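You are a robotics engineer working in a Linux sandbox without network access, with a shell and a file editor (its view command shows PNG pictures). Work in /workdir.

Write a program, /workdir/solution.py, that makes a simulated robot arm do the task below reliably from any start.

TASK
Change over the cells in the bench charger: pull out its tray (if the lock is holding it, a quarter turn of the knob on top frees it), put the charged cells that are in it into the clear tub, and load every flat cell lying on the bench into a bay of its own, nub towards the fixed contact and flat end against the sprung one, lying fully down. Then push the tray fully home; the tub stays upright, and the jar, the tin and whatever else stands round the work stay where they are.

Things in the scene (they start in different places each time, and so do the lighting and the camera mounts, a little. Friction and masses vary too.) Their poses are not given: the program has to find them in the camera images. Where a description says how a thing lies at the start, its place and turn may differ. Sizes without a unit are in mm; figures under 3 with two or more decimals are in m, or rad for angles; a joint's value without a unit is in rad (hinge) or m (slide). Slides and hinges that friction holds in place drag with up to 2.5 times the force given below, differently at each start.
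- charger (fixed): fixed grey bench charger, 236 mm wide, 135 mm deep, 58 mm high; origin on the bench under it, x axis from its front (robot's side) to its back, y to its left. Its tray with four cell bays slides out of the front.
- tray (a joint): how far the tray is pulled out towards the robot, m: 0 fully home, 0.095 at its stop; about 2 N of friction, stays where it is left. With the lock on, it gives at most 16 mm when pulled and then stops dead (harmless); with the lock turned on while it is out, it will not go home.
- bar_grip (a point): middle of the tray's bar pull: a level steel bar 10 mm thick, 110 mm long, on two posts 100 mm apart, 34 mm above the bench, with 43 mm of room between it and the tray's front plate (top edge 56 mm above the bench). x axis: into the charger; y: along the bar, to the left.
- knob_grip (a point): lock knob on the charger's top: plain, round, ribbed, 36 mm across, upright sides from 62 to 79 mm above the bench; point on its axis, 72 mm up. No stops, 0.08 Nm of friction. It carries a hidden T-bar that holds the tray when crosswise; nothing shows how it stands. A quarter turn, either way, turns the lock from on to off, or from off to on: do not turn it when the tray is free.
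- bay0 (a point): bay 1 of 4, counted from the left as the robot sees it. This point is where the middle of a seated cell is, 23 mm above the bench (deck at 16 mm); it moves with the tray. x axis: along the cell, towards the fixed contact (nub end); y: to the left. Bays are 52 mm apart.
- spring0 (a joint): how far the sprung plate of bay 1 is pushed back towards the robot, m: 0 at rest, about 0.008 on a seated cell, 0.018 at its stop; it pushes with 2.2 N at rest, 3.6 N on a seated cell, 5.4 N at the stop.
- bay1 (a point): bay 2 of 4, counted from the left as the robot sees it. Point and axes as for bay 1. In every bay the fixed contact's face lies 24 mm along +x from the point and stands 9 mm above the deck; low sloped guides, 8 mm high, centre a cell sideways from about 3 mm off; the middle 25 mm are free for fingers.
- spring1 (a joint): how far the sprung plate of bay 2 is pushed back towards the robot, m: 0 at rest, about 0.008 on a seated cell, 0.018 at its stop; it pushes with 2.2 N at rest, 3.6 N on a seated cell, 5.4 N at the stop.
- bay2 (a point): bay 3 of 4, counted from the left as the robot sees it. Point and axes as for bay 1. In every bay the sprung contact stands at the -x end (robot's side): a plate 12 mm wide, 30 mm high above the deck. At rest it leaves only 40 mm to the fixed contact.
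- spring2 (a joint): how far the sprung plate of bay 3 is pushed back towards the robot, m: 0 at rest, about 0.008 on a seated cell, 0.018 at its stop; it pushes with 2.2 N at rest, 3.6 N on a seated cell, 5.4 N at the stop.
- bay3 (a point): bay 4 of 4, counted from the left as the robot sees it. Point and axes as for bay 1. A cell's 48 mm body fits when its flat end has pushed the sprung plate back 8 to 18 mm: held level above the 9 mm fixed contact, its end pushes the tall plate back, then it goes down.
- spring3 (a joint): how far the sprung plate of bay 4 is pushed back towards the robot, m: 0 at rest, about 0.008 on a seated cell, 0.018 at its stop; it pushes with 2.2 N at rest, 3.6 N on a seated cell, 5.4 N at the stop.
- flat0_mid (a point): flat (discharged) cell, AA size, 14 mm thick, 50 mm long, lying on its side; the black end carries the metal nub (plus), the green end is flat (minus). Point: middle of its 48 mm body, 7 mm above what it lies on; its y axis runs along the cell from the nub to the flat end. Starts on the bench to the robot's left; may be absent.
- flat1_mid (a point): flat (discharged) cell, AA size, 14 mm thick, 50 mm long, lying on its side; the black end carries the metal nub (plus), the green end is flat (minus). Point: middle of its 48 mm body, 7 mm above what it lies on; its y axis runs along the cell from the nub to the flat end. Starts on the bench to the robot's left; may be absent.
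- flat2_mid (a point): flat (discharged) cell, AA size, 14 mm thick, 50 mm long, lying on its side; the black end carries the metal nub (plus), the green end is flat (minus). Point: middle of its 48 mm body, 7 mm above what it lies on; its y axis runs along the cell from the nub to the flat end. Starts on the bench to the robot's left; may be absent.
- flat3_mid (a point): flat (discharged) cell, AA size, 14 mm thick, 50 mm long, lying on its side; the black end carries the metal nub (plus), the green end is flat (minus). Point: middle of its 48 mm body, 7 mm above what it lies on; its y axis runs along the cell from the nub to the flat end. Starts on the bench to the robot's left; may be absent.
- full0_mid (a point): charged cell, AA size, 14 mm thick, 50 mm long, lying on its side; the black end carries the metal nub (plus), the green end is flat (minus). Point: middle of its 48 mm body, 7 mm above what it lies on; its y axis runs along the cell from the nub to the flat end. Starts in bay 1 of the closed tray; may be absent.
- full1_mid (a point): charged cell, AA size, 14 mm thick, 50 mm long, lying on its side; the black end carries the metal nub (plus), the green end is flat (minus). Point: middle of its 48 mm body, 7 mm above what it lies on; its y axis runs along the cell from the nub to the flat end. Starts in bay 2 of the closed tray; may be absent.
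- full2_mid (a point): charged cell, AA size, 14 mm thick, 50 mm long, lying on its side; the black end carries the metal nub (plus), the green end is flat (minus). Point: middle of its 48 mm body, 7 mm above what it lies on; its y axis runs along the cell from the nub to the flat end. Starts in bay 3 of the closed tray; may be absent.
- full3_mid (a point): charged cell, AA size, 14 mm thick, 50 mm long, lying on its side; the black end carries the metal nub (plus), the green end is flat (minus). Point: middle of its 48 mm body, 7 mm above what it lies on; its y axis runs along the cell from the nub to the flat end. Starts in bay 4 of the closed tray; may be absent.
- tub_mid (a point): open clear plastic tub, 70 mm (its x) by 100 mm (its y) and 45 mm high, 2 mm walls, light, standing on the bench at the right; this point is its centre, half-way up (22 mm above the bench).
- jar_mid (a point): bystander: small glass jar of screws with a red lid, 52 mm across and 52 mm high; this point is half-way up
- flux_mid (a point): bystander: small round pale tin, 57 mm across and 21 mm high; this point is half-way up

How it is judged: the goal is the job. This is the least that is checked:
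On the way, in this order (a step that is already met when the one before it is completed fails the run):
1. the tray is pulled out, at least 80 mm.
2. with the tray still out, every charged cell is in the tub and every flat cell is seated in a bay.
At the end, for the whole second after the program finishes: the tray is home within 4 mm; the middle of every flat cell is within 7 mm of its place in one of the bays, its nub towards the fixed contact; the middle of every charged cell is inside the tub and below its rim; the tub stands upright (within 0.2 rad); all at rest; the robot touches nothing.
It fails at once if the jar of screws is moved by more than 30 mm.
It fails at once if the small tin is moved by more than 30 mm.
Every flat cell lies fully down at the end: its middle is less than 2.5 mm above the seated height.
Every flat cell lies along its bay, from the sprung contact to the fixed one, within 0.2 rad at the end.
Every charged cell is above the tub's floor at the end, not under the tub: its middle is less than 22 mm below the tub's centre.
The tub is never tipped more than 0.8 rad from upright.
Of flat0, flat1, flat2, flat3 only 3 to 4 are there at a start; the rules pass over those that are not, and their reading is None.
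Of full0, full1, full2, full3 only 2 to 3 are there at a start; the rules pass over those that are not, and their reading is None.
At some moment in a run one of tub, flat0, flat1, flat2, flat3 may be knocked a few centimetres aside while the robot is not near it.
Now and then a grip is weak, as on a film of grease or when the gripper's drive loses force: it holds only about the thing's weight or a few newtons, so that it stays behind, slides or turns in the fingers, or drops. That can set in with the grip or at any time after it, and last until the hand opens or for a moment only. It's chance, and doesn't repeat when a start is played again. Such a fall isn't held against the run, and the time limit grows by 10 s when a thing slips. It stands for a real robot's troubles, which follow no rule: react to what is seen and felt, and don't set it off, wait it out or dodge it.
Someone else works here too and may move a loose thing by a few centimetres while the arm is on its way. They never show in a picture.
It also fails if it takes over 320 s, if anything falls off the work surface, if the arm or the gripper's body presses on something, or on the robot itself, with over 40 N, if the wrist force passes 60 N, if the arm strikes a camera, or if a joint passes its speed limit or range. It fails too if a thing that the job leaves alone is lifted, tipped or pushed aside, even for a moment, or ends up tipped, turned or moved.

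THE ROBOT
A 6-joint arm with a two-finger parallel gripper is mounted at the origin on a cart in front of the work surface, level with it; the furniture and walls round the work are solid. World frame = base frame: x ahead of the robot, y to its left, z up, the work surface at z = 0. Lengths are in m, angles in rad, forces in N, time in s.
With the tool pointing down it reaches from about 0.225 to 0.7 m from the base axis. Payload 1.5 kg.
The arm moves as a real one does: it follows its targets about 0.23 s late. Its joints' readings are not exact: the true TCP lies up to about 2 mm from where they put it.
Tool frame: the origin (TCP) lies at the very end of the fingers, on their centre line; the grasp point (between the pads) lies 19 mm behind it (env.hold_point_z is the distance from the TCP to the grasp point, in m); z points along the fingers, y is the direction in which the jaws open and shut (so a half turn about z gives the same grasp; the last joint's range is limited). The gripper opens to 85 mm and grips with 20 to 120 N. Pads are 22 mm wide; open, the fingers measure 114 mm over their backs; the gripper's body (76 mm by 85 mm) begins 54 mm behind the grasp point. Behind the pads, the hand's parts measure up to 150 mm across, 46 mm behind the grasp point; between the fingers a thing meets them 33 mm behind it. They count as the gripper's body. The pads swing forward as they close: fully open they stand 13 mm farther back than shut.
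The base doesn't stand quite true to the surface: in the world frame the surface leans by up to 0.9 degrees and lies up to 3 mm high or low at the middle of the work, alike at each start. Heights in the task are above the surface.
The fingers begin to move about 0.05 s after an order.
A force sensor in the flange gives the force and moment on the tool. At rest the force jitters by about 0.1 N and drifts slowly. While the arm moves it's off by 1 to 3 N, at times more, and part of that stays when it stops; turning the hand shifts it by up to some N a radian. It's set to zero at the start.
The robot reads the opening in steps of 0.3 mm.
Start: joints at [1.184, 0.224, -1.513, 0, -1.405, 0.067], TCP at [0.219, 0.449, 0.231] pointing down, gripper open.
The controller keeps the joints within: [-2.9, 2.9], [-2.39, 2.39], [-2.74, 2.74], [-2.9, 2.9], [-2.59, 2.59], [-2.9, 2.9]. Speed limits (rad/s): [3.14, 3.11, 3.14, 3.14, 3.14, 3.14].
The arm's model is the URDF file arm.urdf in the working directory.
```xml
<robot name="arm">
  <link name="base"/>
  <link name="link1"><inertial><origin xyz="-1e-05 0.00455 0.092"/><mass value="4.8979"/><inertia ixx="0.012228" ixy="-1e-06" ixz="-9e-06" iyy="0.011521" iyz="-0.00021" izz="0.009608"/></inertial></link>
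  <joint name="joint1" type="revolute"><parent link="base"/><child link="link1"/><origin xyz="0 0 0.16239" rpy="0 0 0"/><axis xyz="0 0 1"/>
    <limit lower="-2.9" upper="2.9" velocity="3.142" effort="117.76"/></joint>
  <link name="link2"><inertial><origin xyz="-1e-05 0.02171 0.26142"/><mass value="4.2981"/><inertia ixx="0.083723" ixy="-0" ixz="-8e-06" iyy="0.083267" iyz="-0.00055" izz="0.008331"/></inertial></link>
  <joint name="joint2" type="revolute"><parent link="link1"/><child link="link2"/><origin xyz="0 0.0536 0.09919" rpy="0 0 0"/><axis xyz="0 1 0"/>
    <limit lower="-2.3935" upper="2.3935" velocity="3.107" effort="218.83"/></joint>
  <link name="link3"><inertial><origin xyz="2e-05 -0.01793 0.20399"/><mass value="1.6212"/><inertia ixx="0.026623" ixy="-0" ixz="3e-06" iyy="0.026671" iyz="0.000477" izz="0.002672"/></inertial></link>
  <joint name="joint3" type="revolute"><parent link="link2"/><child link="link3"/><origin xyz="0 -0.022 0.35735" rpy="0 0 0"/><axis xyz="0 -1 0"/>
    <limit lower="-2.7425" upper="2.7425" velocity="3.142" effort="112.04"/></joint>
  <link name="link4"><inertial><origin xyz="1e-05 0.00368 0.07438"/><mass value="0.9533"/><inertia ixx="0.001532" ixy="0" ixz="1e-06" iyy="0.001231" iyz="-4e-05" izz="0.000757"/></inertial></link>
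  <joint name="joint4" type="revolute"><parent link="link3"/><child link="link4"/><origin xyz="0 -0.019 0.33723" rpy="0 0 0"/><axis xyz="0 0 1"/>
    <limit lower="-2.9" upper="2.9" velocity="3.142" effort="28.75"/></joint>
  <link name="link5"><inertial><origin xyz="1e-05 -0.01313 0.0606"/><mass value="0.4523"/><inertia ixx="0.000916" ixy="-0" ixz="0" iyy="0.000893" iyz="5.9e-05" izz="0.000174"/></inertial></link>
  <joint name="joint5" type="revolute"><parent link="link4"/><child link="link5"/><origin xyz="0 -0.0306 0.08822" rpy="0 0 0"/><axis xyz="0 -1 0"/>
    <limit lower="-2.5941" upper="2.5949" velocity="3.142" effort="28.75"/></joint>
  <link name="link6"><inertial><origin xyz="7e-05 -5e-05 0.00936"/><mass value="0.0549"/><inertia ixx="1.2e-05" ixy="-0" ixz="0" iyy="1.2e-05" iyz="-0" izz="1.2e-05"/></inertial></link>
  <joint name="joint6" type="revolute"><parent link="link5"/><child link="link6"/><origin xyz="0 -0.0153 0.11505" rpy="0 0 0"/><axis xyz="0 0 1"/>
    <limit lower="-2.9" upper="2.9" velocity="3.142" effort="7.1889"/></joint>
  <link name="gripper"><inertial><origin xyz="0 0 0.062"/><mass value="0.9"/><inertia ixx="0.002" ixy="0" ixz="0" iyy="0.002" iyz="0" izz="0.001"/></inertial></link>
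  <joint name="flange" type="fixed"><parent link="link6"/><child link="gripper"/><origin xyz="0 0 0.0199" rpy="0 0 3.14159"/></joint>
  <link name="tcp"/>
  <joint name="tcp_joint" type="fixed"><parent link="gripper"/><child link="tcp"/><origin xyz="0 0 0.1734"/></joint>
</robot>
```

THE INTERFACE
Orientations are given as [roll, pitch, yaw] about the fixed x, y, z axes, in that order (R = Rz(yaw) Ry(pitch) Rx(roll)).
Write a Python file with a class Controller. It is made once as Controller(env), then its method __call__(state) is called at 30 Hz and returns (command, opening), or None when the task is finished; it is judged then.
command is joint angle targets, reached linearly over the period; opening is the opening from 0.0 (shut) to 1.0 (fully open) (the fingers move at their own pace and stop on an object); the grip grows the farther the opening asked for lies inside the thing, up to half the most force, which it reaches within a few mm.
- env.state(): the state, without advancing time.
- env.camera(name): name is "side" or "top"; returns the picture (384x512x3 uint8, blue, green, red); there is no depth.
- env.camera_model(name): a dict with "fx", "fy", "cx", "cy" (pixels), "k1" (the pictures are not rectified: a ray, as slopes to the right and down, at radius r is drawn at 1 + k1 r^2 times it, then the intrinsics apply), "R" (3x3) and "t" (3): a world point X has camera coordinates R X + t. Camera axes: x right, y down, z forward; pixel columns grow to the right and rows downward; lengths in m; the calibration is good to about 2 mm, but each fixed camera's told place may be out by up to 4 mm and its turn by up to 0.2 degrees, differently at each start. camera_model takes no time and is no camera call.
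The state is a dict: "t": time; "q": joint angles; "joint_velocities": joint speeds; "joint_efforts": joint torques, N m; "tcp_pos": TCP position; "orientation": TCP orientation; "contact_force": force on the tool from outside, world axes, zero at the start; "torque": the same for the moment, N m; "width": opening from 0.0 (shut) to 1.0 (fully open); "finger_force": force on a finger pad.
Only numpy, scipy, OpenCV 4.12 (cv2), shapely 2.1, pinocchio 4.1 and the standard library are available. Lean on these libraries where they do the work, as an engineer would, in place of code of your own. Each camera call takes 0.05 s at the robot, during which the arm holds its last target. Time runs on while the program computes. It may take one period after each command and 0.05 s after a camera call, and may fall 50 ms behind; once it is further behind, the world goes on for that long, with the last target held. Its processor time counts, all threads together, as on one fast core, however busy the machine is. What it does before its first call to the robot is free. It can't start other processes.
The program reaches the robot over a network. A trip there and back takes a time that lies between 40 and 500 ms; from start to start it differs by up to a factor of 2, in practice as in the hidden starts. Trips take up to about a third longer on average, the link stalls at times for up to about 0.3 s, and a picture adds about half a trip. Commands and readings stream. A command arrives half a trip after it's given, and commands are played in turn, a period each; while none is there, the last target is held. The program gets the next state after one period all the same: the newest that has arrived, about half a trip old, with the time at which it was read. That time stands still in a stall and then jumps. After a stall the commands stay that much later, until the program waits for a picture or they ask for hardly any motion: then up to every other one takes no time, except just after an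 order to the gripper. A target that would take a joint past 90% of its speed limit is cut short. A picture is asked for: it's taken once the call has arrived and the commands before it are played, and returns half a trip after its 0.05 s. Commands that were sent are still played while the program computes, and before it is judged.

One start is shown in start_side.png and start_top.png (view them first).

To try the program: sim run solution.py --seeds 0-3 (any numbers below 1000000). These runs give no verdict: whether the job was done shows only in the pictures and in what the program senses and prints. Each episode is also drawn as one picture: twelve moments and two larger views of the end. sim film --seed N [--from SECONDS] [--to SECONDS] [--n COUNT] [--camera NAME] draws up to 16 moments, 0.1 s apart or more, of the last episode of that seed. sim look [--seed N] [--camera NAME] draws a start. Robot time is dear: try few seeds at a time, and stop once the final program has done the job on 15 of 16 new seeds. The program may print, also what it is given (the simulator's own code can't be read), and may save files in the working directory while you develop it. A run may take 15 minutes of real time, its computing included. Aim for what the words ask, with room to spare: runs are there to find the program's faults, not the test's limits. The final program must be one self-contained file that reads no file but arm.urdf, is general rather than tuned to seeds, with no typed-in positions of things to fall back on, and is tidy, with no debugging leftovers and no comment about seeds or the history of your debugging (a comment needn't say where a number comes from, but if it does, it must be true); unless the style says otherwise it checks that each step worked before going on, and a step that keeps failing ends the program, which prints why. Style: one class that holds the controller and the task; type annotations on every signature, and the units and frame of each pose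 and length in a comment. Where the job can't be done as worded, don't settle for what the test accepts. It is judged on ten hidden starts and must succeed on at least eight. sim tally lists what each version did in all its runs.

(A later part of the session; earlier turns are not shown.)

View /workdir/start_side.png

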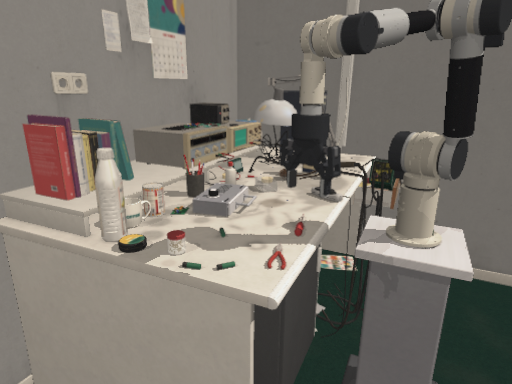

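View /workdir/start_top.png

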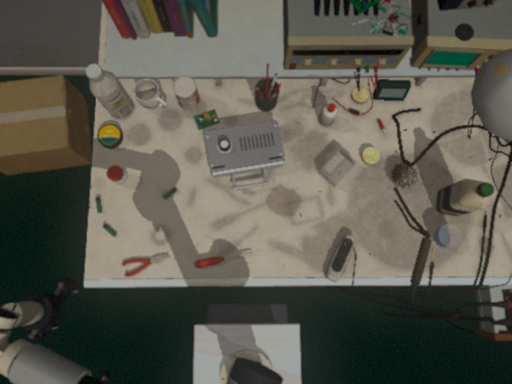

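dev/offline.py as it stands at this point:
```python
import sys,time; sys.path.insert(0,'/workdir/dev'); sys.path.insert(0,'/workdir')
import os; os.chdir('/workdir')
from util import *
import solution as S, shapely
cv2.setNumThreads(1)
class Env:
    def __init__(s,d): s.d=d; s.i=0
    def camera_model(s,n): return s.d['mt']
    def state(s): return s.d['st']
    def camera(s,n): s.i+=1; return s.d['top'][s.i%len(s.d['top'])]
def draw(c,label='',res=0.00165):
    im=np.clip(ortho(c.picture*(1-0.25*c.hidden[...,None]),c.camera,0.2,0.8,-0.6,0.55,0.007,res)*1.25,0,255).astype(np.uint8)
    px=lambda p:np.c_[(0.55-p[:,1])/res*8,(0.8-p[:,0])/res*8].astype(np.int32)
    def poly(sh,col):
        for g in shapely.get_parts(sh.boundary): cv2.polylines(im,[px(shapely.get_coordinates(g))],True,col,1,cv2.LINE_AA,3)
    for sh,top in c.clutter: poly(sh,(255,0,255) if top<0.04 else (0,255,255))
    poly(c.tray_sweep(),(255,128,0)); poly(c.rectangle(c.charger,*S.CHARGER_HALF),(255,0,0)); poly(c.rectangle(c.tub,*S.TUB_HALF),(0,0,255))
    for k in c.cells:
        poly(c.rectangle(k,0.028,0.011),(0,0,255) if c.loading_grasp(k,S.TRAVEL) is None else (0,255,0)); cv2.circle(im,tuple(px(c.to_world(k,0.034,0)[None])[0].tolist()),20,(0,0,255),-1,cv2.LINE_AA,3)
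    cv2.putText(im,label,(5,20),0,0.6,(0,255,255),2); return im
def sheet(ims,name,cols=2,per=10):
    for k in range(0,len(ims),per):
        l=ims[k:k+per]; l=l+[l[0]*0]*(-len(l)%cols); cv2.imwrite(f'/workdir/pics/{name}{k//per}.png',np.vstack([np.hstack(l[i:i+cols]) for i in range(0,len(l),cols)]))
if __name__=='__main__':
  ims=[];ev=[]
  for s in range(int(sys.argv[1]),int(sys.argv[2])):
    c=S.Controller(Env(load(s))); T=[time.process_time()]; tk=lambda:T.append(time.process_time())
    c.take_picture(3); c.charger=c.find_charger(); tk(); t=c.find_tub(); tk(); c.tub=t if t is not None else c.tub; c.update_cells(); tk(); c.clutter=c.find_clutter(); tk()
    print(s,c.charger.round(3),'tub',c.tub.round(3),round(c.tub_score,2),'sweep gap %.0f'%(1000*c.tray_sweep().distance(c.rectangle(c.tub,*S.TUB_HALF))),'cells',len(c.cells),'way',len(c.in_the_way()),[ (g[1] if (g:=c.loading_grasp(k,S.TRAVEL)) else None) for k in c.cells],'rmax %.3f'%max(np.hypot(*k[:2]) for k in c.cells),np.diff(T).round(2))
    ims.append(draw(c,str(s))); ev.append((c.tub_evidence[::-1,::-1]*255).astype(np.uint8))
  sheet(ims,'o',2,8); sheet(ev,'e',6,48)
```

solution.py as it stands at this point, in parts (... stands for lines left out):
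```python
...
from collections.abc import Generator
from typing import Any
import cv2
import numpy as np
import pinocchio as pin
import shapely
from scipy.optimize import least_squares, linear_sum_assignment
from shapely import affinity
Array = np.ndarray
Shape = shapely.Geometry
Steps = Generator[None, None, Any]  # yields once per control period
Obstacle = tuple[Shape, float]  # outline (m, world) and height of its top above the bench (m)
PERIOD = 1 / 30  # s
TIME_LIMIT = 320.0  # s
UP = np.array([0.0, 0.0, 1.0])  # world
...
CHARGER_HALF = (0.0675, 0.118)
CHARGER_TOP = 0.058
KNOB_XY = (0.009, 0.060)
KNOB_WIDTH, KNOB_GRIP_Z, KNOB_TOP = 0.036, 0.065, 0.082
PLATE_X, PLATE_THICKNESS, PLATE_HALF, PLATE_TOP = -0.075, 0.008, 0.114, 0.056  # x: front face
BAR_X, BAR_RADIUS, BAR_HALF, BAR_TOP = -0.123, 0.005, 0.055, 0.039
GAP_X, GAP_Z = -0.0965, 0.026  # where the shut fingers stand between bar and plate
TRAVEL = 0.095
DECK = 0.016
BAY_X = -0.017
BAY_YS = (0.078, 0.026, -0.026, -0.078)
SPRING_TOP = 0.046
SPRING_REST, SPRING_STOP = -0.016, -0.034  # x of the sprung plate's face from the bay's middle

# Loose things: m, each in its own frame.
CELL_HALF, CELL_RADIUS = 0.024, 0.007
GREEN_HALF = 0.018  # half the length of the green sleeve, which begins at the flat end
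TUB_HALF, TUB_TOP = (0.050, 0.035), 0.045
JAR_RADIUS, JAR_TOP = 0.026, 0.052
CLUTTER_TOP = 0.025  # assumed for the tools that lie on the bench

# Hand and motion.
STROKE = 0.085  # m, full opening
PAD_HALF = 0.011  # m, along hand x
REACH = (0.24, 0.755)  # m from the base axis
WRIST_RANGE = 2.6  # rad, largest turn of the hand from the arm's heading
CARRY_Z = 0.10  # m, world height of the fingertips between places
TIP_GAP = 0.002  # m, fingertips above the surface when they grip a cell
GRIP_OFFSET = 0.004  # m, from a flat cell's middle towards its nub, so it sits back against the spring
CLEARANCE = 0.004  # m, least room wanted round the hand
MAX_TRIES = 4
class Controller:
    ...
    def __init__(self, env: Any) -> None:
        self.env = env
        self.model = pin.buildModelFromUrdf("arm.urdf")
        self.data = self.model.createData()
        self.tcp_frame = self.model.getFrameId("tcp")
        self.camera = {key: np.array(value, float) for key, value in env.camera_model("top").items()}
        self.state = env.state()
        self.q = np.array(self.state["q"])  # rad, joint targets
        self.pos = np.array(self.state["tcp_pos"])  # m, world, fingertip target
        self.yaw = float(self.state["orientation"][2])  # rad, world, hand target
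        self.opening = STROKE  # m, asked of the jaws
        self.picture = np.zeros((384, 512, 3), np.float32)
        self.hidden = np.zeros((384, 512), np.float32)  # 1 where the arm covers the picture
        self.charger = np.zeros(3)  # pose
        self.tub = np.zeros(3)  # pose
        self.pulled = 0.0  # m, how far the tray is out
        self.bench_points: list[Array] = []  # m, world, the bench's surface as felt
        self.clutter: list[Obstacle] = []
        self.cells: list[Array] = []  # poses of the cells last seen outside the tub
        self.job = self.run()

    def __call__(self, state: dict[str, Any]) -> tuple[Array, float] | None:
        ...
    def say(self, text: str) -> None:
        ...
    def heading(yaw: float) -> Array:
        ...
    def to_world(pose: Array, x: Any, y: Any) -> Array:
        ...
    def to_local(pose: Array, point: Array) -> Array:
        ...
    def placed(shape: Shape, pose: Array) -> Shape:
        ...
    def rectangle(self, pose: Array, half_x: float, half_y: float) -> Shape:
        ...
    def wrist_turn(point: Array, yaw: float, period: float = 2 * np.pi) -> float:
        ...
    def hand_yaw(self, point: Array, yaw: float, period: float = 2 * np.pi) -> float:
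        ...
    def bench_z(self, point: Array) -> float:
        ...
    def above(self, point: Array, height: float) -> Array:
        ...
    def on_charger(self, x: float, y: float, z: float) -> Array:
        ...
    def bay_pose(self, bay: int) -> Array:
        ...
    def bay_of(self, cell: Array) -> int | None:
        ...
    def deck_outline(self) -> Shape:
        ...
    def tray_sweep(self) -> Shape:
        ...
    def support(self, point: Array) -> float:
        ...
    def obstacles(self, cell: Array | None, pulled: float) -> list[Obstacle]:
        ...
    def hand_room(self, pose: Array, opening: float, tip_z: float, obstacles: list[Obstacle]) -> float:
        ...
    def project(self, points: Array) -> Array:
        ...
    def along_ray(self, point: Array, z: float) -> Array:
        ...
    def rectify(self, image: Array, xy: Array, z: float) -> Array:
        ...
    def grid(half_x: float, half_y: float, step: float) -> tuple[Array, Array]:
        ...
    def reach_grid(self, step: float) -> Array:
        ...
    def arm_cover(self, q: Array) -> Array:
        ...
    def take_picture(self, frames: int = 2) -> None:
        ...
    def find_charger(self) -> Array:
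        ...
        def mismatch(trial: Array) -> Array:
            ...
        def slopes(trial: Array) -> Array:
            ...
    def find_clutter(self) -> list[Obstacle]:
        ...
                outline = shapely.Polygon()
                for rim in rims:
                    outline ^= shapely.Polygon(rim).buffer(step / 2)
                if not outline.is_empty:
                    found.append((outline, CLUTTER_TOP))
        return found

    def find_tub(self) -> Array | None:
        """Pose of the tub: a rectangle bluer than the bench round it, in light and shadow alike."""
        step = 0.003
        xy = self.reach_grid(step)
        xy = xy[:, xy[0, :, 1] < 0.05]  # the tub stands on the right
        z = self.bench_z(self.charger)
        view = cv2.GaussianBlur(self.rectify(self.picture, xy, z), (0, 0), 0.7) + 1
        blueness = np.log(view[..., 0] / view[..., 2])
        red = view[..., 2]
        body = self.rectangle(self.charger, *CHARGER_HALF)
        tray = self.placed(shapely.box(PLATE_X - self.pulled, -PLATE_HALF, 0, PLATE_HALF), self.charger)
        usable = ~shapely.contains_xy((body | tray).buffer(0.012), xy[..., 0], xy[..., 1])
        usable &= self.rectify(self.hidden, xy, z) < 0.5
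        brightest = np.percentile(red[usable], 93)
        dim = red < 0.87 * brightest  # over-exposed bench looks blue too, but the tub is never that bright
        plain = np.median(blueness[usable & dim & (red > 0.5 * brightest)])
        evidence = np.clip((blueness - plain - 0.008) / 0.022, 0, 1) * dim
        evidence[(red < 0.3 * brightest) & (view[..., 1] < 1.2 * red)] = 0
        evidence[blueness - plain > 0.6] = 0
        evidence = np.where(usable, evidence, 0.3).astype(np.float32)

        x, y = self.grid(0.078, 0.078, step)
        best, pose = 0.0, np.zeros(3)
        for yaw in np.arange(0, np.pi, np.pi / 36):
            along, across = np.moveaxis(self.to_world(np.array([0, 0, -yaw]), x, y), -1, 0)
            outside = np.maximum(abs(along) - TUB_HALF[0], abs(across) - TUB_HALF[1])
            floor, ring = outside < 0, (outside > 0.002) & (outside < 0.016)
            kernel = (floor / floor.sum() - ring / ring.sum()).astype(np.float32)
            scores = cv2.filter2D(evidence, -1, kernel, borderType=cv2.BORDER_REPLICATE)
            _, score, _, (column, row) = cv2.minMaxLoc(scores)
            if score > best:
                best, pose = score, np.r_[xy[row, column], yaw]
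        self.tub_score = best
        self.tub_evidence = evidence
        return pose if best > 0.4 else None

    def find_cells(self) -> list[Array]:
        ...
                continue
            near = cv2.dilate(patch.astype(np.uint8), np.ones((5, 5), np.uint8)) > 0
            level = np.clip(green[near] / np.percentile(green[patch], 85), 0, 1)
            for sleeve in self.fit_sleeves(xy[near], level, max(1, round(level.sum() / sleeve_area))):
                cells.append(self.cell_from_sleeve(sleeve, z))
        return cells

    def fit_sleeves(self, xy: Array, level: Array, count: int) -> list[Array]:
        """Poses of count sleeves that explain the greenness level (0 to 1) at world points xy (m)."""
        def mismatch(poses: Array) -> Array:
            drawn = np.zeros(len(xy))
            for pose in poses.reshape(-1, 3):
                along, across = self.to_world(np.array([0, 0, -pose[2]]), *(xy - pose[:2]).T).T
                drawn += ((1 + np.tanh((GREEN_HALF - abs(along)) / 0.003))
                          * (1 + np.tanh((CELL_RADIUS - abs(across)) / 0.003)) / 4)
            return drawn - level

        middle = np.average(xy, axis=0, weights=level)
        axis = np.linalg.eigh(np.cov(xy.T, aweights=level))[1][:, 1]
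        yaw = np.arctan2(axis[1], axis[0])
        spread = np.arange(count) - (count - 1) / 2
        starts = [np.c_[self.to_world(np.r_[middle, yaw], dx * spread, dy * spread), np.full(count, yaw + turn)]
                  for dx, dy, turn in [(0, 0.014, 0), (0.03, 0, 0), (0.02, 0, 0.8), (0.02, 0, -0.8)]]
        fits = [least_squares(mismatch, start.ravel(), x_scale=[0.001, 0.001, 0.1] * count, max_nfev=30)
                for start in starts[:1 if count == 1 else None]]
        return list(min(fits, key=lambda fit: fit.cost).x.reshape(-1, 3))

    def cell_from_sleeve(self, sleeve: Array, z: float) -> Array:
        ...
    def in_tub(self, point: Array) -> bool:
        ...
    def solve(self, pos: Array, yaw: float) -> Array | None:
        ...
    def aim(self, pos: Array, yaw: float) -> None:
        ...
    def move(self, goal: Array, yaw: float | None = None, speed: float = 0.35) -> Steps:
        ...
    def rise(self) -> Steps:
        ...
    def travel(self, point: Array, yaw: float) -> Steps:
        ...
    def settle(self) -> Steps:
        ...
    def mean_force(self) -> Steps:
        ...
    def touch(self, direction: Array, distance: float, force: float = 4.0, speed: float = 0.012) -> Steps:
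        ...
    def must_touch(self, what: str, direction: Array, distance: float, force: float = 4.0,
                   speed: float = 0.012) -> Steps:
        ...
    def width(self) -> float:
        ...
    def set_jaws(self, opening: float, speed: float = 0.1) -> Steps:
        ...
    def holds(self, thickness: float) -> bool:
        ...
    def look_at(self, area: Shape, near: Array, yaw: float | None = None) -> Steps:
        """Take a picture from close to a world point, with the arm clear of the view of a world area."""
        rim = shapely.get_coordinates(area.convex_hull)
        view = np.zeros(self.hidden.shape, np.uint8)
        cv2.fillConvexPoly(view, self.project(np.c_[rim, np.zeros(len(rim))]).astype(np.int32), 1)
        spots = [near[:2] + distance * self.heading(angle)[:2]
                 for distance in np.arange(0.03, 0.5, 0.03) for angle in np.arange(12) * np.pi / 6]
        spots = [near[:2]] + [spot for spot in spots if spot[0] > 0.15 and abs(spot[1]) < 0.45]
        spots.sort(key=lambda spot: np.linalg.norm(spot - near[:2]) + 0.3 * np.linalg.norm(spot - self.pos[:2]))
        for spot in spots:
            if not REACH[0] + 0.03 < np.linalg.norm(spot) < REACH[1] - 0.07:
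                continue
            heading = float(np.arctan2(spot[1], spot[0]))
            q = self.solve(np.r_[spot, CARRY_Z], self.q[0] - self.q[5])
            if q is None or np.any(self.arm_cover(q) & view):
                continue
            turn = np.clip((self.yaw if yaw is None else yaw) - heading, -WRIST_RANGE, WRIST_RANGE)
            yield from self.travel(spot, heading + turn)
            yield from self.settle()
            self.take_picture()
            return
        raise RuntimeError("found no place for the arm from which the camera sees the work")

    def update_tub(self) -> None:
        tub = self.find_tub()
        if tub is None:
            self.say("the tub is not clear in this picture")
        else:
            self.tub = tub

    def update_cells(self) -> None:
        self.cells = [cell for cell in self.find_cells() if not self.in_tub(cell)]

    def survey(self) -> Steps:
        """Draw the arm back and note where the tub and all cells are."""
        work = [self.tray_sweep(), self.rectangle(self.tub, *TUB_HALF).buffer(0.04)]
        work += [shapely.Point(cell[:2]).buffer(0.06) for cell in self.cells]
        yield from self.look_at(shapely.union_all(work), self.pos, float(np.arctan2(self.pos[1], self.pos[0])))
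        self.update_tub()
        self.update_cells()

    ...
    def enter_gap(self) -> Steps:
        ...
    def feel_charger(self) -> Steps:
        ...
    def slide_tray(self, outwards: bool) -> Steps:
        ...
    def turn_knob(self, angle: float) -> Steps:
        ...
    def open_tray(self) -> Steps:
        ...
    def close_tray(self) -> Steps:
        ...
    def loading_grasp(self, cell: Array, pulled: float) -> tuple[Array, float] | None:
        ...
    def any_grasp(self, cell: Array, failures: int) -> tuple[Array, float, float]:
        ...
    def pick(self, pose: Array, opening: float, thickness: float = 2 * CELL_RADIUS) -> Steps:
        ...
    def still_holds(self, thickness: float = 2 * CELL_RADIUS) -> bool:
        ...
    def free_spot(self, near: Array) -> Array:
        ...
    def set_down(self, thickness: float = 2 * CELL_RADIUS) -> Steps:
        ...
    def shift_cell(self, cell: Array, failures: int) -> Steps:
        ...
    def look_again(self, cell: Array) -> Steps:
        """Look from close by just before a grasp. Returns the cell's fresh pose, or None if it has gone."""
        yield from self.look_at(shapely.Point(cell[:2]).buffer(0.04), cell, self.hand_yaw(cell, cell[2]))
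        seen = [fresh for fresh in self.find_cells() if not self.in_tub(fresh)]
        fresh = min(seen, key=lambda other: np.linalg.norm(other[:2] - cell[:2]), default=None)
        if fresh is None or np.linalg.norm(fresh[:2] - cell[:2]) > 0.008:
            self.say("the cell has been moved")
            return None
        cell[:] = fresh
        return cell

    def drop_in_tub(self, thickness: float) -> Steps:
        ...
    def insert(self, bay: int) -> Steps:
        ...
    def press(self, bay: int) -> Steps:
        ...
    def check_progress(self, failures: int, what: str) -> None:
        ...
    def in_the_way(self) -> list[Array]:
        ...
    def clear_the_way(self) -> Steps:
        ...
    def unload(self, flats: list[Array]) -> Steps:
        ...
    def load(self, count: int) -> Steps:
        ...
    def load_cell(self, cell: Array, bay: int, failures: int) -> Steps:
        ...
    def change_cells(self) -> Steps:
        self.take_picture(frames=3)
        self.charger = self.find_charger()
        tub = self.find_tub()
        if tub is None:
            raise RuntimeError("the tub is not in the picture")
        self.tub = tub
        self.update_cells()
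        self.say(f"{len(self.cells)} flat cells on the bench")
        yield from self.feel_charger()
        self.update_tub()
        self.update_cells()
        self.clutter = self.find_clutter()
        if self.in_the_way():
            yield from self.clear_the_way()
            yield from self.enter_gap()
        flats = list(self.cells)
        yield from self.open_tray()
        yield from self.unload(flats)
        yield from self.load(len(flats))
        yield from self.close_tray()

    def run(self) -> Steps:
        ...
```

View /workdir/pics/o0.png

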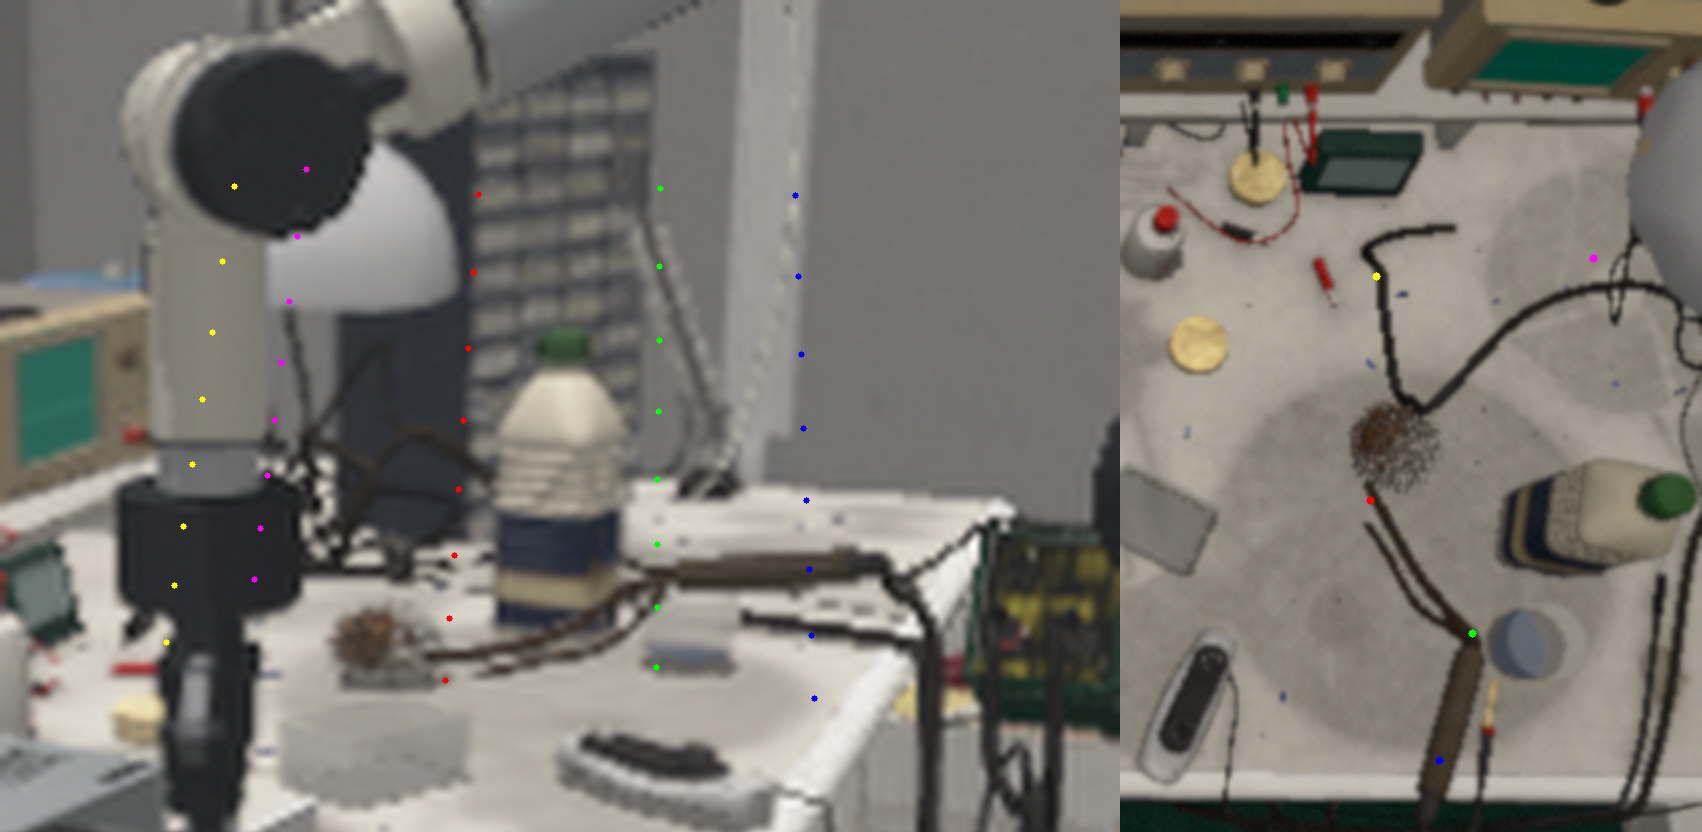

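```bash
cd /workdir; python3 - <<'E'
import re
s=open('solution.py').read()
a=s.index('    def find_tub(self)'); b=s.index('    def fit_sleeves')
s=s[:a]+'''    def find_bench(self) -> Shape:
        """World outline of the bench within reach: the hull of the largest bright patch."""
        xy = self.reach_grid(0.005)
        grey = self.rectify(self.picture, xy, 0.0).mean(axis=2)
        bright = cv2.erode((grey > 0.6 * np.median(grey)).astype(np.uint8), np.ones((3, 3), np.uint8))
        _, labels, stats, _ = cv2.connectedComponentsWithStats(bright)
        largest = 1 + np.argmax(stats[1:, cv2.CC_STAT_AREA])
        return shapely.Polygon(cv2.convexHull(xy[labels == largest].astype(np.float32))[:, 0])

    def tub_evidence(self, xy: Array) -> Array:
        """How much each point of a world grid (m) looks like the tub, from 0 to 1.

        The tub is a little bluer than the bench, in light and shadow alike.
        """
        z = self.bench_z(self.charger)
        view = cv2.GaussianBlur(self.rectify(self.picture, xy, z), (0, 0), 0.7) + 1
        blue, green, red = cv2.split(view)
        tray = shapely.box(PLATE_X - self.pulled, -PLATE_HALF, 0, PLATE_HALF)
        known = (self.rectangle(self.charger, *CHARGER_HALF) | self.placed(tray, self.charger)).buffer(0.012)
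        usable = shapely.contains_xy(self.bench - known, xy[..., 0], xy[..., 1])
        usable &= self.rectify(self.hidden, xy, z) < 0.5
        brightest = np.percentile(red[usable], 93)
        dim = red < 0.87 * brightest  # over-exposed bench looks blue too, but the tub is never that bright
        blueness = np.log(blue / red)
        blueness -= np.median(blueness[usable & dim & (red > 0.5 * brightest)])
        evidence = np.clip((blueness - 0.008) / 0.022, 0, 1) * (dim & (red > 0.3 * brightest) & (blueness < 0.15))
        cells = cv2.dilate((self.greenness(view) > SLEEVE_GREEN).astype(np.uint8), np.ones((3, 3), np.uint8)) > 0
        evidence[cells] = 0.8
        return np.where(usable, evidence, 0.2).astype(np.float32)

    def find_tub(self, near: Array | None = None) -> Array | None:
        """Pose of the tub, anywhere on the right or else close to a world point."""
        step = 0.003
        xy = self.reach_grid(step)
        xy = xy[:, xy[0, :, 1] < 0.05]
        evidence = self.tub_evidence(xy)
        if near is not None:
            window = np.ix_(abs(xy[:, 0, 0] - near[0]) < 0.15, abs(xy[0, :, 1] - near[1]) < 0.15)
            xy, evidence = xy[window], evidence[window]
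        x, y = self.grid(0.078, 0.078, step)
        best, pose = 0.0, np.zeros(3)
        for yaw in np.arange(0, np.pi, np.pi / 36):
            along, across = np.moveaxis(self.to_world(np.array([0, 0, -yaw]), x, y), -1, 0)
            outside = np.maximum(abs(along) - TUB_HALF[0], abs(across) - TUB_HALF[1])
            floor, ring = outside < 0, (outside > 0.002) & (outside < 0.016)
            kernel = (floor / floor.sum() - ring / ring.sum()).astype(np.float32)
            scores = cv2.filter2D(evidence, -1, kernel, borderType=cv2.BORDER_REPLICATE)
            _, score, _, (column, row) = cv2.minMaxLoc(scores)
            if score > best:
                best, pose = score, np.r_[xy[row, column], yaw]
        self.tub_score = best
        return pose if best > 0.45 else None

    @staticmethod
    def greenness(view: Array) -> Array:
        """Excess of green in a view of the bench, as a share of the bench's brightness."""
        scaled = view / np.median(view[::4, ::4].reshape(-1, 3), axis=0)
        return scaled @ np.array([-0.3, 1.0, -0.7], np.float32)

    def find_cells(self) -> list[Array]:
        """Poses of the cells in reach and outside the tub, by their green sleeves and black ends."""
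        step = 0.002
        xy = self.reach_grid(step)
        z = self.bench_z(self.charger) + CELL_RADIUS
        green = self.greenness(self.rectify(self.picture, xy, z))
        count, labels, stats, _ = cv2.connectedComponentsWithStats((green > SLEEVE_GREEN).astype(np.uint8))
        sleeve_area = 4 * GREEN_HALF * CELL_RADIUS / step**2
        cells = []
        for label in range(1, count):
            column, row, columns, rows, area = stats[label]
            if not 0.35 < area / sleeve_area < 3.5:
                continue
            window = np.s_[max(row - 2, 0):row + rows + 2, max(column - 2, 0):column + columns + 2]
            patch = labels[window] == label
            middle = xy[window][patch].mean(axis=0)
            if np.hypot(*middle) > REACH[1] + 0.01 or not self.bench.contains(shapely.Point(middle)):
                continue
            if self.in_tub(middle):
                continue
            near = cv2.dilate(patch.astype(np.uint8), np.ones((5, 5), np.uint8)) > 0
            level = np.clip(green[window][near] / np.percentile(green[window][patch], 85), 0, 1)
            sleeves = self.fit_sleeves(xy[window][near], level, max(1, round(level.sum() / sleeve_area)))
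            self.cell_info.append((middle.round(3), round(area / sleeve_area, 2), round(level.sum() / sleeve_area, 2), round(float(green[window][patch].max()), 2)))
            cells += [self.cell_from_sleeve(sleeve, z) for sleeve in sleeves]
        return cells

'''+s[b:]
s=s.replace('''TUB_HALF, TUB_TOP =''','''SLEEVE_GREEN = 0.09  # least greenness of a sleeve, see greenness()
TUB_HALF, TUB_TOP =''')
s=s.replace('''        self.clutter: list''','''        self.cell_info = []
        self.bench: Shape = shapely.Polygon()  # m, world
        self.clutter: list''')
s=s.replace('''        tub = self.find_tub()
        if tub is None:
            self.say(''','''        tub = self.find_tub(self.tub)
        if tub is None:
            self.say(''')
s=s.replace('''    def update_cells(self) -> None:
        self.cells = [cell for cell in self.find_cells() if not self.in_tub(cell)]

''','')
s=s.replace('self.update_cells()','self.cells = self.find_cells()')
s=s.replace('''        seen = [fresh for fresh in self.find_cells() if not self.in_tub(fresh)]
        fresh = min(seen, key''','''        fresh = min(self.find_cells(), key''')
s=s.replace('''        self.charger = self.find_charger()
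''','''        self.bench = self.find_bench()
        self.charger = self.find_charger()
''')
s=s.replace('''spot[0] > 0.15 and abs(spot[1]) < 0.45]''','''spot[0] > 0.15 and abs(spot[1]) < 0.40]''')
s=s.replace('''        self.tub = tub
        self.cells = self.find_cells()
        self.say(f"{len(self.cells)} flat cells on the bench")
        yield from self.feel_charger()
        self.update_tub()
        self.cells = self.find_cells()
''','''        self.tub = tub
        yield from self.feel_charger()
        self.update_tub()  # from the first picture again, now that the camera is corrected
        self.cells = self.find_cells()
        self.say(f"{len(self.cells)} flat cells on the bench")
''')
open('solution.py','w').write(s)
s=open('dev/offline.py').read()
s=s.replace("c.charger=c.find_charger()","c.bench=c.find_bench(); c.charger=c.find_charger()").replace("c.update_cells()","c.cells=c.find_cells()").replace("(c.tub_evidence[::-1,::-1]*255)","(c.tub_evidence(c.reach_grid(0.003)[:,:250])[::-1,::-1]*255)").replace("np.diff(T).round(2))","np.diff(T).round(2),'\\n    ',[tuple(map(float,i[1:])) for i in c.cell_info])").replace("    poly(c.tray_sweep()","    poly(c.bench,(0,128,255)); poly(c.tray_sweep()")
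open('dev/offline.py','w').write(s)
E
OMP_NUM_THREADS=1 OPENBLAS_NUM_THREADS=1 python3 dev/offline.py 0 16
```

View /workdir/pics/e0.png

```text
0 [ 0.674  0.02  -0.177] tub [ 0.53  -0.267  1.134] 0.87 sweep gap 137 cells 4 way 0 [0.036, 0.036, 0.036, 0.036] rmax 0.687 [0.97 0.25 0.11 0.06] 
     [(1.0, 0.800000011920929, 0.36), (0.99, 0.800000011920929, 0.36), (0.96, 0.7900000214576721, 0.34), (0.96, 0.800000011920929, 0.33)]
1 [0.572 0.03  0.51 ] tub [ 0.518 -0.264  1.484] 0.86 sweep gap 60 cells 3 way 0 [0.036, 0.036, 0.036] rmax 0.697 [0.92 0.33 0.11 0.08] 
     [(0.89, 0.7300000190734863, 0.34), (0.91, 0.7400000095367432, 0.34), (1.01, 0.7300000190734863, 0.36)]
2 [ 0.62  -0.049 -0.571] tub [ 0.641 -0.315  1.92 ] 0.79 sweep gap 138 cells 3 way 0 [0.036, 0.036, 0.036] rmax 0.723 [0.77 0.39 0.12 0.09] 
     [(1.01, 0.7799999713897705, 0.37), (0.93, 0.7599999904632568, 0.33), (0.96, 0.7900000214576721, 0.32)]
3 [ 0.672 -0.02   0.459] tub [ 0.494 -0.372  0.96 ] 0.87 sweep gap 136 cells 3 way 0 [None, 0.036, 0.036] rmax 0.688 [0.81 0.38 0.11 0.08] 
     [(0.95, 0.7799999713897705, 0.34), (0.94, 0.75, 0.35), (0.93, 0.75, 0.36)]
4 [ 0.638 -0.025 -0.321] tub [ 0.437 -0.468  2.967] 0.81 sweep gap 327 cells 7 way 0 [0.036, 0.036, 0.036, 0.036, None, None, None] rmax 0.767 [0.78 0.35 0.77 0.08] 
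     [(0.98, 0.8199999928474426, 0.35), (1.02, 0.8299999833106995, 0.37), (0.98, 0.7900000214576721, 0.37), (0.93, 0.7900000214576721, 0.36), (1.91, 2.5799999237060547, 0.14)]
5 [ 0.643 -0.117 -0.351] tub [ 0.386 -0.462  2.531] 0.85 sweep gap 252 cells 3 way 0 [0.036, 0.036, 0.036] rmax 0.694 [0.71 0.37 0.11 0.07] 
     [(1.05, 0.8799999952316284, 0.36), (1.04, 0.9200000166893005, 0.34), (1.04, 0.8899999856948853, 0.33)]
6 [ 0.668 -0.117 -0.105] tub [ 0.479 -0.237  0.524] 0.85 sweep gap 0 cells 4 way 0 [0.036, 0.036, 0.036, 0.036] rmax 0.640 [0.83 0.39 0.15 0.09] 
     [(0.88, 0.8100000023841858, 0.29), (0.96, 0.8500000238418579, 0.29), (0.89, 0.800000011920929, 0.28), (0.89, 0.8100000023841858, 0.28)]
7 [ 0.579 -0.048  0.093] tub [ 0.452 -0.24   2.618] 0.91 sweep gap 8 cells 3 way 0 [0.036, 0.036, 0.036] rmax 0.714 [0.64 0.37 0.14 0.08] 
     [(0.93, 0.7300000190734863, 0.37), (0.92, 0.7400000095367432, 0.37), (0.94, 0.75, 0.33)]
8 [ 0.686 -0.033 -0.27 ] tub [ 0.581 -0.339  1.658] 0.66 sweep gap 150 cells 93 way 11 [None, None, None, None, None, None, None, None, None, None, None, None, None, None, None, None, None, None, None, None, None, None, None, None, None, 0.036, None, None, None, None, None, None, None, None, None, None, None, None, None, None, None, None, None, None, None, None, None, None, None, None, None, None, None, None, None, None, None, None, None, 0.03, None, None, None, None, None, None, None, None, None, None, None, None, 0.036, None, None, None, None, None, None, None, None, None, None, None, None, None, None, None, None, 0.025, None, None, None] rmax 0.748 [ 0.77  0.35 20.98  0.12] 
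     [(0.63, 1.399999976158142, 0.1), (1.0, 2.4700000286102295, 0.1), (0.4, 1.1699999570846558, 0.1), (0.52, 1.6200000047683716, 0.09), (0.47, 1.4600000381469727, 0.1), (0.44, 1.3300000429153442, 0.09), (0.38, 1.0399999618530273, 0.1), (0.92, 2.299999952316284, 0.1), (0.63, 1.649999976158142, 0.1), (1.7, 3.940000057220459, 0.1), (0.44, 1.2999999523162842, 0.1), (0.99, 2.4600000381469727, 0.1), (1.87, 4.630000114440918, 0.1), (1.81, 1.4800000190734863, 0.37), (3.37, 7.480000019073486, 0.1), (2.4, 1.9700000286102295, 0.34), (2.15, 4.619999885559082, 0.1), (1.06, 2.390000104904175, 0.1), (0.71, 1.7999999523162842, 0.1), (1.59, 3.3499999046325684, 0.1), (0.74, 1.8600000143051147, 0.1), (0.57, 1.6200000047683716, 0.1), (0.47, 1.6399999856948853, 0.1), (1.87, 3.190000057220459, 0.1), (1.63, 3.390000104904175, 0.1), (0.56, 1.3799999952316284, 0.1), (1.95, 4.429999828338623, 0.1), (1.02, 2.1500000953674316, 0.1), (3.11, 5.53000020980835, 0.1), (0.51, 1.3600000143051147, 0.1), (1.26, 3.0799999237060547, 0.1), (0.38, 0.9900000095367432, 0.1), (0.78, 2.490000009536743, 0.1), (1.25, 2.3499999046325684, 0.1), (0.9, 2.5, 0.1), (0.37, 1.0499999523162842, 0.1), (0.49, 1.3600000143051147, 0.1), (1.6, 4.21999979019165, 0.1), (0.96, 0.7799999713897705, 0.34), (0.79, 2.059999942779541, 0.1), (0.4, 1.2699999809265137, 0.1)]
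9 [0.635 0.017 0.484] tub [ 0.512 -0.357  2.356] 0.91 sweep gap 138 cells 4 way 0 [0.036, 0.036, 0.036, 0.036] rmax 0.725 [0.77 0.38 0.13 0.08] 
     [(1.01, 0.7400000095367432, 0.38), (0.98, 0.7799999713897705, 0.35), (0.98, 0.7599999904632568, 0.38), (1.02, 0.8299999833106995, 0.36)]
10 [ 0.626 -0.026 -0.451] tub [ 0.521 -0.357  1.484] 0.87 sweep gap 182 cells 3 way 0 [0.036, 0.036, 0.036] rmax 0.686 [0.73 0.38 0.11 0.09] 
     [(0.83, 0.7799999713897705, 0.25), (0.88, 0.7900000214576721, 0.26), (0.94, 0.8299999833106995, 0.27)]
11 [ 0.617 -0.082 -0.033] tub [ 0.443 -0.225  1.134] 0.86 sweep gap 0 cells 3 way 0 [0.036, 0.036, 0.036] rmax 0.667 [0.83 0.39 0.1  0.08] 
     [(0.98, 0.7699999809265137, 0.37), (0.94, 0.7799999713897705, 0.37), (0.97, 0.800000011920929, 0.35)]
12 [ 0.652 -0.075 -0.6  ] tub [ 0.602 -0.384  2.618] 0.86 sweep gap 160 cells 3 way 0 [0.036, 0.036, 0.036] rmax 0.665 [0.8  0.38 0.1  0.08] 
     [(0.91, 0.7200000286102295, 0.37), (0.9, 0.7300000190734863, 0.34), (0.93, 0.7300000190734863, 0.38)]
13 [ 0.682 -0.042 -0.085] tub [ 0.629 -0.309  2.007] 0.88 sweep gap 95 cells 3 way 0 [0.036, 0.036, 0.036] rmax 0.663 [0.73 0.39 0.1  0.08] 
     [(0.97, 0.8399999737739563, 0.28), (0.89, 0.8199999928474426, 0.26), (0.89, 0.8100000023841858, 0.26)]
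14 [0.583 0.085 0.511] tub [ 0.599 -0.273  0.436] 0.82 sweep gap 170 cells 4 way 0 [0.036, 0.036, 0.036, 0.036] rmax 0.692 [0.82 0.39 0.11 0.08] 
     [(0.93, 0.7699999809265137, 0.33), (0.94, 0.75, 0.36), (0.93, 0.7300000190734863, 0.37), (0.94, 0.7200000286102295, 0.39)]
15 [ 0.656  0.042 -0.175] tub [ 0.41  -0.423  2.531] 0.88 sweep gap 335 cells 4 way 2 [0.036, None, None, 0.036] rmax 0.635 [0.81 0.36 0.11 0.07] 
     [(0.86, 0.800000011920929, 0.27), (0.87, 0.8299999833106995, 0.26), (0.86, 0.7799999713897705, 0.27), (0.89, 0.8299999833106995, 0.27)]
```

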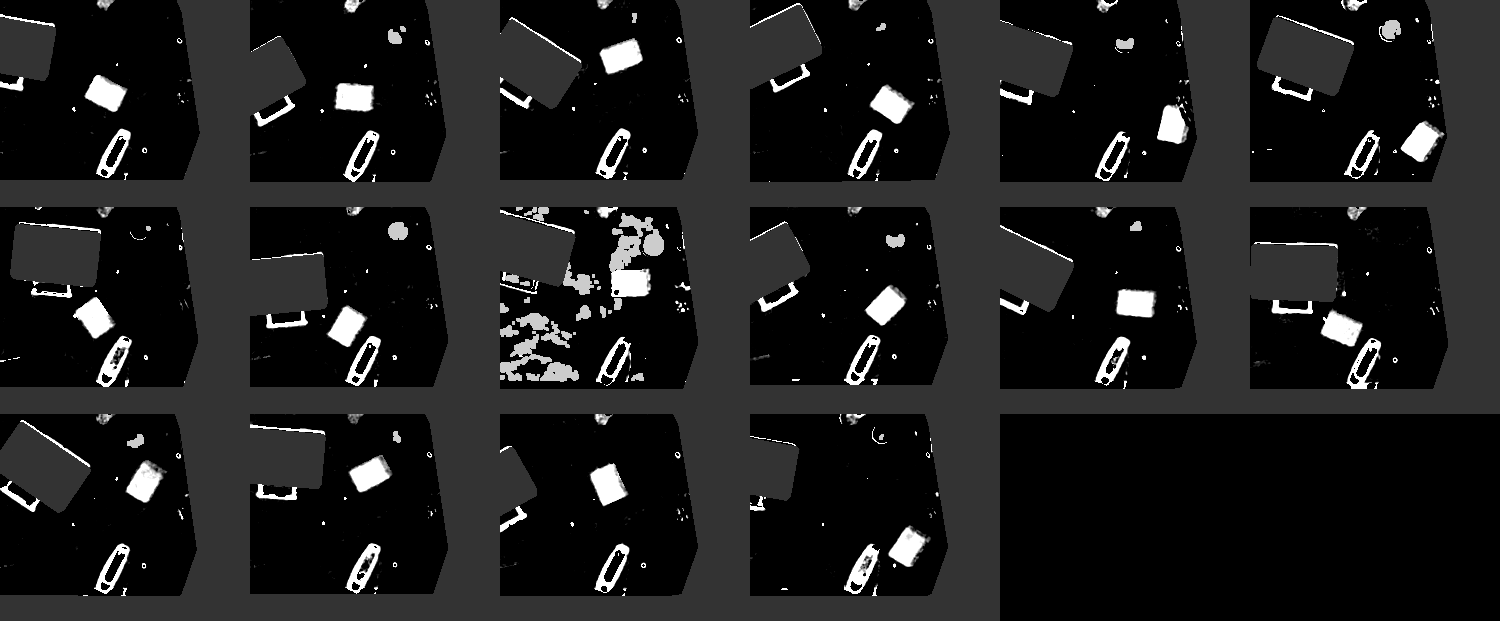

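```bash
cd /workdir; python3 - <<'E'
s=open('solution.py').read()
s=s.replace("np.array([-0.3, 1.0, -0.7], np.float32)","np.array([-0.3, 0.87, -0.7], np.float32)")
s=s.replace('"""Excess of green in a view of the bench, as a share of the bench\'s brightness."""','"""Excess of green in a view, as a share of the bench\'s brightness; negative for pale things."""')
s=s.replace("SLEEVE_GREEN = 0.09","SLEEVE_GREEN = 0.05")
s=s.replace("""        bright = cv2.erode((grey > 0.6 * np.median(grey)).astype(np.uint8), np.ones((3, 3), np.uint8))
""","""        bright = (grey > 0.6 * np.median(grey)).astype(np.uint8)
        bright = cv2.erode(cv2.dilate(bright, np.ones((3, 3), np.uint8)), np.ones((5, 5), np.uint8))  # spans cables
""")
s=s.replace("max(1, round(level.sum() / sleeve_area))","max(1, round(1.4 * level.sum() / sleeve_area))")
s=s.replace("round(area / sleeve_area, 2), round(level.sum() / sleeve_area, 2)","round(float(area / sleeve_area), 2), round(float(level.sum() / sleeve_area), 2)")
open('solution.py','w').write(s)
E
export OMP_NUM_THREADS=1 OPENBLAS_NUM_THREADS=1; python3 dev/offline.py 0 16
cat > dev/wrap.txt <<'E'


import pickle as _pk, time as _tm
_Base = Controller
class Controller(_Base):
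    def __init__(s, env):
        s.log=[]; s.pics=[]; s.cam0=env.camera_model('top'); super().__init__(env)
    def take_picture(s, frames=2):
        super().take_picture(frames)
        s.pics.append(dict(t=s.state['t'],img=s.picture.round().astype(np.uint8),cam={k:v.copy() for k,v in s.camera.items()},q=s.q.copy(),pulled=s.pulled,charger=s.charger.copy(),bp=list(s.bench_points),tub=s.tub.copy(),tag=s.tag()))
    def tag(s):
        g=s.job; n=[]
        try:
            while g is not None: n.append(g.gi_code.co_name); g=g.gi_yieldfrom
        except Exception: pass
        return '/'.join(n[2:])
    def __call__(s, st):
        try: r=super().__call__(st)
        except Exception:
            import traceback; print(traceback.format_exc()); r=None
        s.log.append((s.tag(),dict(st),s.pos.copy(),s.opening,s.yaw))
        if r is None or st['t']>318 and not hasattr(s,'saved'):
            s.saved=1
            n='/workdir/data/run_%d.pkl'%int(_tm.time()*1000); _pk.dump(dict(log=s.log,pics=s.pics,charger=s.charger,bp=s.bench_points,cam0=s.cam0),open(n,'wb')); print(n)
        return r
E
cat > dev/go.sh <<'E'
#!/bin/bash
# usage: go.sh seeds [extra wrapper]
cd /workdir; cat solution.py dev/wrap.txt $2 > dev/wrapped.py; sim run dev/wrapped.py --seeds $1 | tee dev/last.log
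python3 - <<'P'
import re,os
t=open('/workdir/dev/last.log').read()
for blk in re.split(r'(?m)^(?=seed \d+:)',t):
    m=re.match(r'seed (\d+):.*?(/workdir/data/run_\d+.pkl)',blk,re.S)
    if m: os.rename(m[2],f'/workdir/data/r{m[1]}.pkl')
P
cat dev/last.log >> dev/all.log
E
chmod +x dev/go.sh
cat > dev/probe.txt <<'E'
_W=Controller
class Controller(_W):
    def load(s,count):
        X=s.heading(s.charger[2]); s.opening=0.0
        for bay in (0,3):
            seat=s.bay_pose(bay); p=s.to_world(seat,0,0.012)
            yield from s.travel(p,seat[2]); yield from s.move(s.above(p,DECK+0.012)); c=yield from s.touch(-UP,0.02)
            print('deck',1000*(c[2]-s.above(p,DECK)[2])); yield from s.move(np.r_[p,c[2]+0.002])
            for sg in (1,-1):
                c=yield from s.touch(sg*X,0.01,force=4,speed=0.004); print('guide',bay,sg,None if c is None else 1000*s.to_local(seat,c)); yield from s.move(np.r_[p,s.pos[2]])
        yield from _W.load(s,count)
E
```

```text
0 [ 0.674  0.02  -0.177] tub [ 0.53  -0.267  1.134] 0.87 sweep gap 137 cells 4 way 0 [0.036, 0.036, 0.036, 0.036] rmax 0.686 [0.96 0.36 0.16 0.09] 
     [(0.8, 0.58, 0.28), (0.78, 0.56, 0.28), (0.75, 0.54, 0.25), (0.74, 0.55, 0.24)]
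1 [0.572 0.03  0.51 ] tub [ 0.518 -0.264  1.484] 0.86 sweep gap 60 cells 3 way 0 [0.036, 0.036, 0.036] rmax 0.697 [0.9  0.31 0.11 0.08] 
     [(0.71, 0.5, 0.26), (0.72, 0.53, 0.26), (0.72, 0.53, 0.28)]
2 [ 0.62  -0.049 -0.571] tub [ 0.641 -0.315  1.92 ] 0.79 sweep gap 138 cells 3 way 0 [0.036, 0.036, 0.036] rmax 0.722 [0.96 0.4  0.13 0.09] 
     [(0.83, 0.59, 0.28), (0.78, 0.55, 0.25), (0.73, 0.55, 0.24)]
3 [ 0.672 -0.02   0.459] tub [ 0.494 -0.372  0.96 ] 0.87 sweep gap 136 cells 3 way 0 [None, 0.036, 0.036] rmax 0.688 [0.72 0.32 0.1  0.06] 
     [(0.79, 0.54, 0.25), (0.73, 0.51, 0.26), (0.74, 0.53, 0.27)]
4 [ 0.638 -0.025 -0.321] tub [ 0.437 -0.468  2.967] 0.81 sweep gap 327 cells 4 way 0 [0.036, 0.036, 0.036, 0.036] rmax 0.703 [0.78 0.32 0.12 0.08] 
     [(0.75, 0.55, 0.27), (0.81, 0.57, 0.29), (0.77, 0.55, 0.29), (0.74, 0.52, 0.28)]
5 [ 0.643 -0.117 -0.351] tub [ 0.386 -0.462  2.531] 0.85 sweep gap 252 cells 3 way 0 [0.036, 0.036, 0.036] rmax 0.693 [0.64 0.36 0.12 0.08] 
     [(0.82, 0.55, 0.27), (0.76, 0.55, 0.25), (0.76, 0.55, 0.25)]
6 [ 0.668 -0.117 -0.105] tub [ 0.476 -0.234  0.611] 0.85 sweep gap 0 cells 4 way 0 [0.036, 0.036, 0.036, 0.036] rmax 0.640 [0.86 0.32 0.11 0.09] 
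     [(0.7, 0.52, 0.2), (0.65, 0.52, 0.2), (0.66, 0.52, 0.19), (0.63, 0.49, 0.18)]
7 [ 0.579 -0.048  0.093] tub [ 0.452 -0.24   2.618] 0.91 sweep gap 8 cells 3 way 0 [0.036, 0.036, 0.036] rmax 0.714 [0.72 0.37 0.12 0.08] 
     [(0.74, 0.52, 0.29), (0.73, 0.53, 0.29), (0.71, 0.54, 0.25)]
8 [ 0.686 -0.033 -0.27 ] tub [ 0.581 -0.339  1.571] 0.75 sweep gap 151 cells 4 way 0 [0.036, 0.036, 0.03, 0.036] rmax 0.691 [0.76 0.36 0.13 0.08] 
     [(0.87, 0.59, 0.28), (0.79, 0.56, 0.26), (0.87, 0.6, 0.29), (0.78, 0.57, 0.25)]
9 [0.635 0.017 0.484] tub [ 0.512 -0.357  2.356] 0.91 sweep gap 138 cells 4 way 0 [0.036, 0.036, 0.036, 0.036] rmax 0.725 [0.73 0.35 0.12 0.07] 
     [(0.74, 0.51, 0.3), (0.76, 0.55, 0.26), (0.78, 0.55, 0.29), (0.87, 0.63, 0.27)]
10 [ 0.626 -0.026 -0.451] tub [ 0.521 -0.357  1.484] 0.87 sweep gap 182 cells 3 way 0 [0.036, 0.036, 0.036] rmax 0.686 [0.7  0.33 0.12 0.08] 
     [(0.56, 0.46, 0.16), (0.6, 0.47, 0.17), (0.69, 0.54, 0.18)]
11 [ 0.617 -0.082 -0.033] tub [ 0.443 -0.225  1.134] 0.86 sweep gap 0 cells 3 way 0 [0.036, 0.036, 0.036] rmax 0.667 [0.76 0.33 0.11 0.07] 
     [(0.74, 0.53, 0.28), (0.79, 0.55, 0.28), (0.79, 0.54, 0.27)]
12 [ 0.652 -0.075 -0.6  ] tub [ 0.602 -0.384  2.618] 0.86 sweep gap 160 cells 3 way 0 [0.036, 0.036, 0.036] rmax 0.665 [0.72 0.39 0.12 0.08] 
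     [(0.75, 0.51, 0.28), (0.68, 0.51, 0.26), (0.75, 0.52, 0.3)]
13 [ 0.682 -0.042 -0.085] tub [ 0.629 -0.309  2.007] 0.88 sweep gap 95 cells 3 way 0 [0.036, 0.036, 0.036] rmax 0.663 [0.67 0.35 0.14 0.07] 
     [(0.7, 0.57, 0.19), (0.63, 0.51, 0.17), (0.62, 0.51, 0.17)]
14 [0.583 0.085 0.511] tub [ 0.599 -0.273  0.436] 0.82 sweep gap 170 cells 4 way 0 [0.036, 0.036, 0.036, 0.036] rmax 0.693 [0.79 0.38 0.16 0.08] 
     [(0.73, 0.54, 0.25), (0.75, 0.53, 0.27), (0.73, 0.52, 0.28), (0.73, 0.51, 0.3)]
15 [ 0.656  0.042 -0.175] tub [ 0.41  -0.423  2.531] 0.87 sweep gap 335 cells 4 way 2 [0.036, None, None, 0.036] rmax 0.635 [0.76 0.38 0.18 0.08] 
     [(0.59, 0.48, 0.17), (0.6, 0.49, 0.17), (0.64, 0.5, 0.18), (0.63, 0.49, 0.17)]
```

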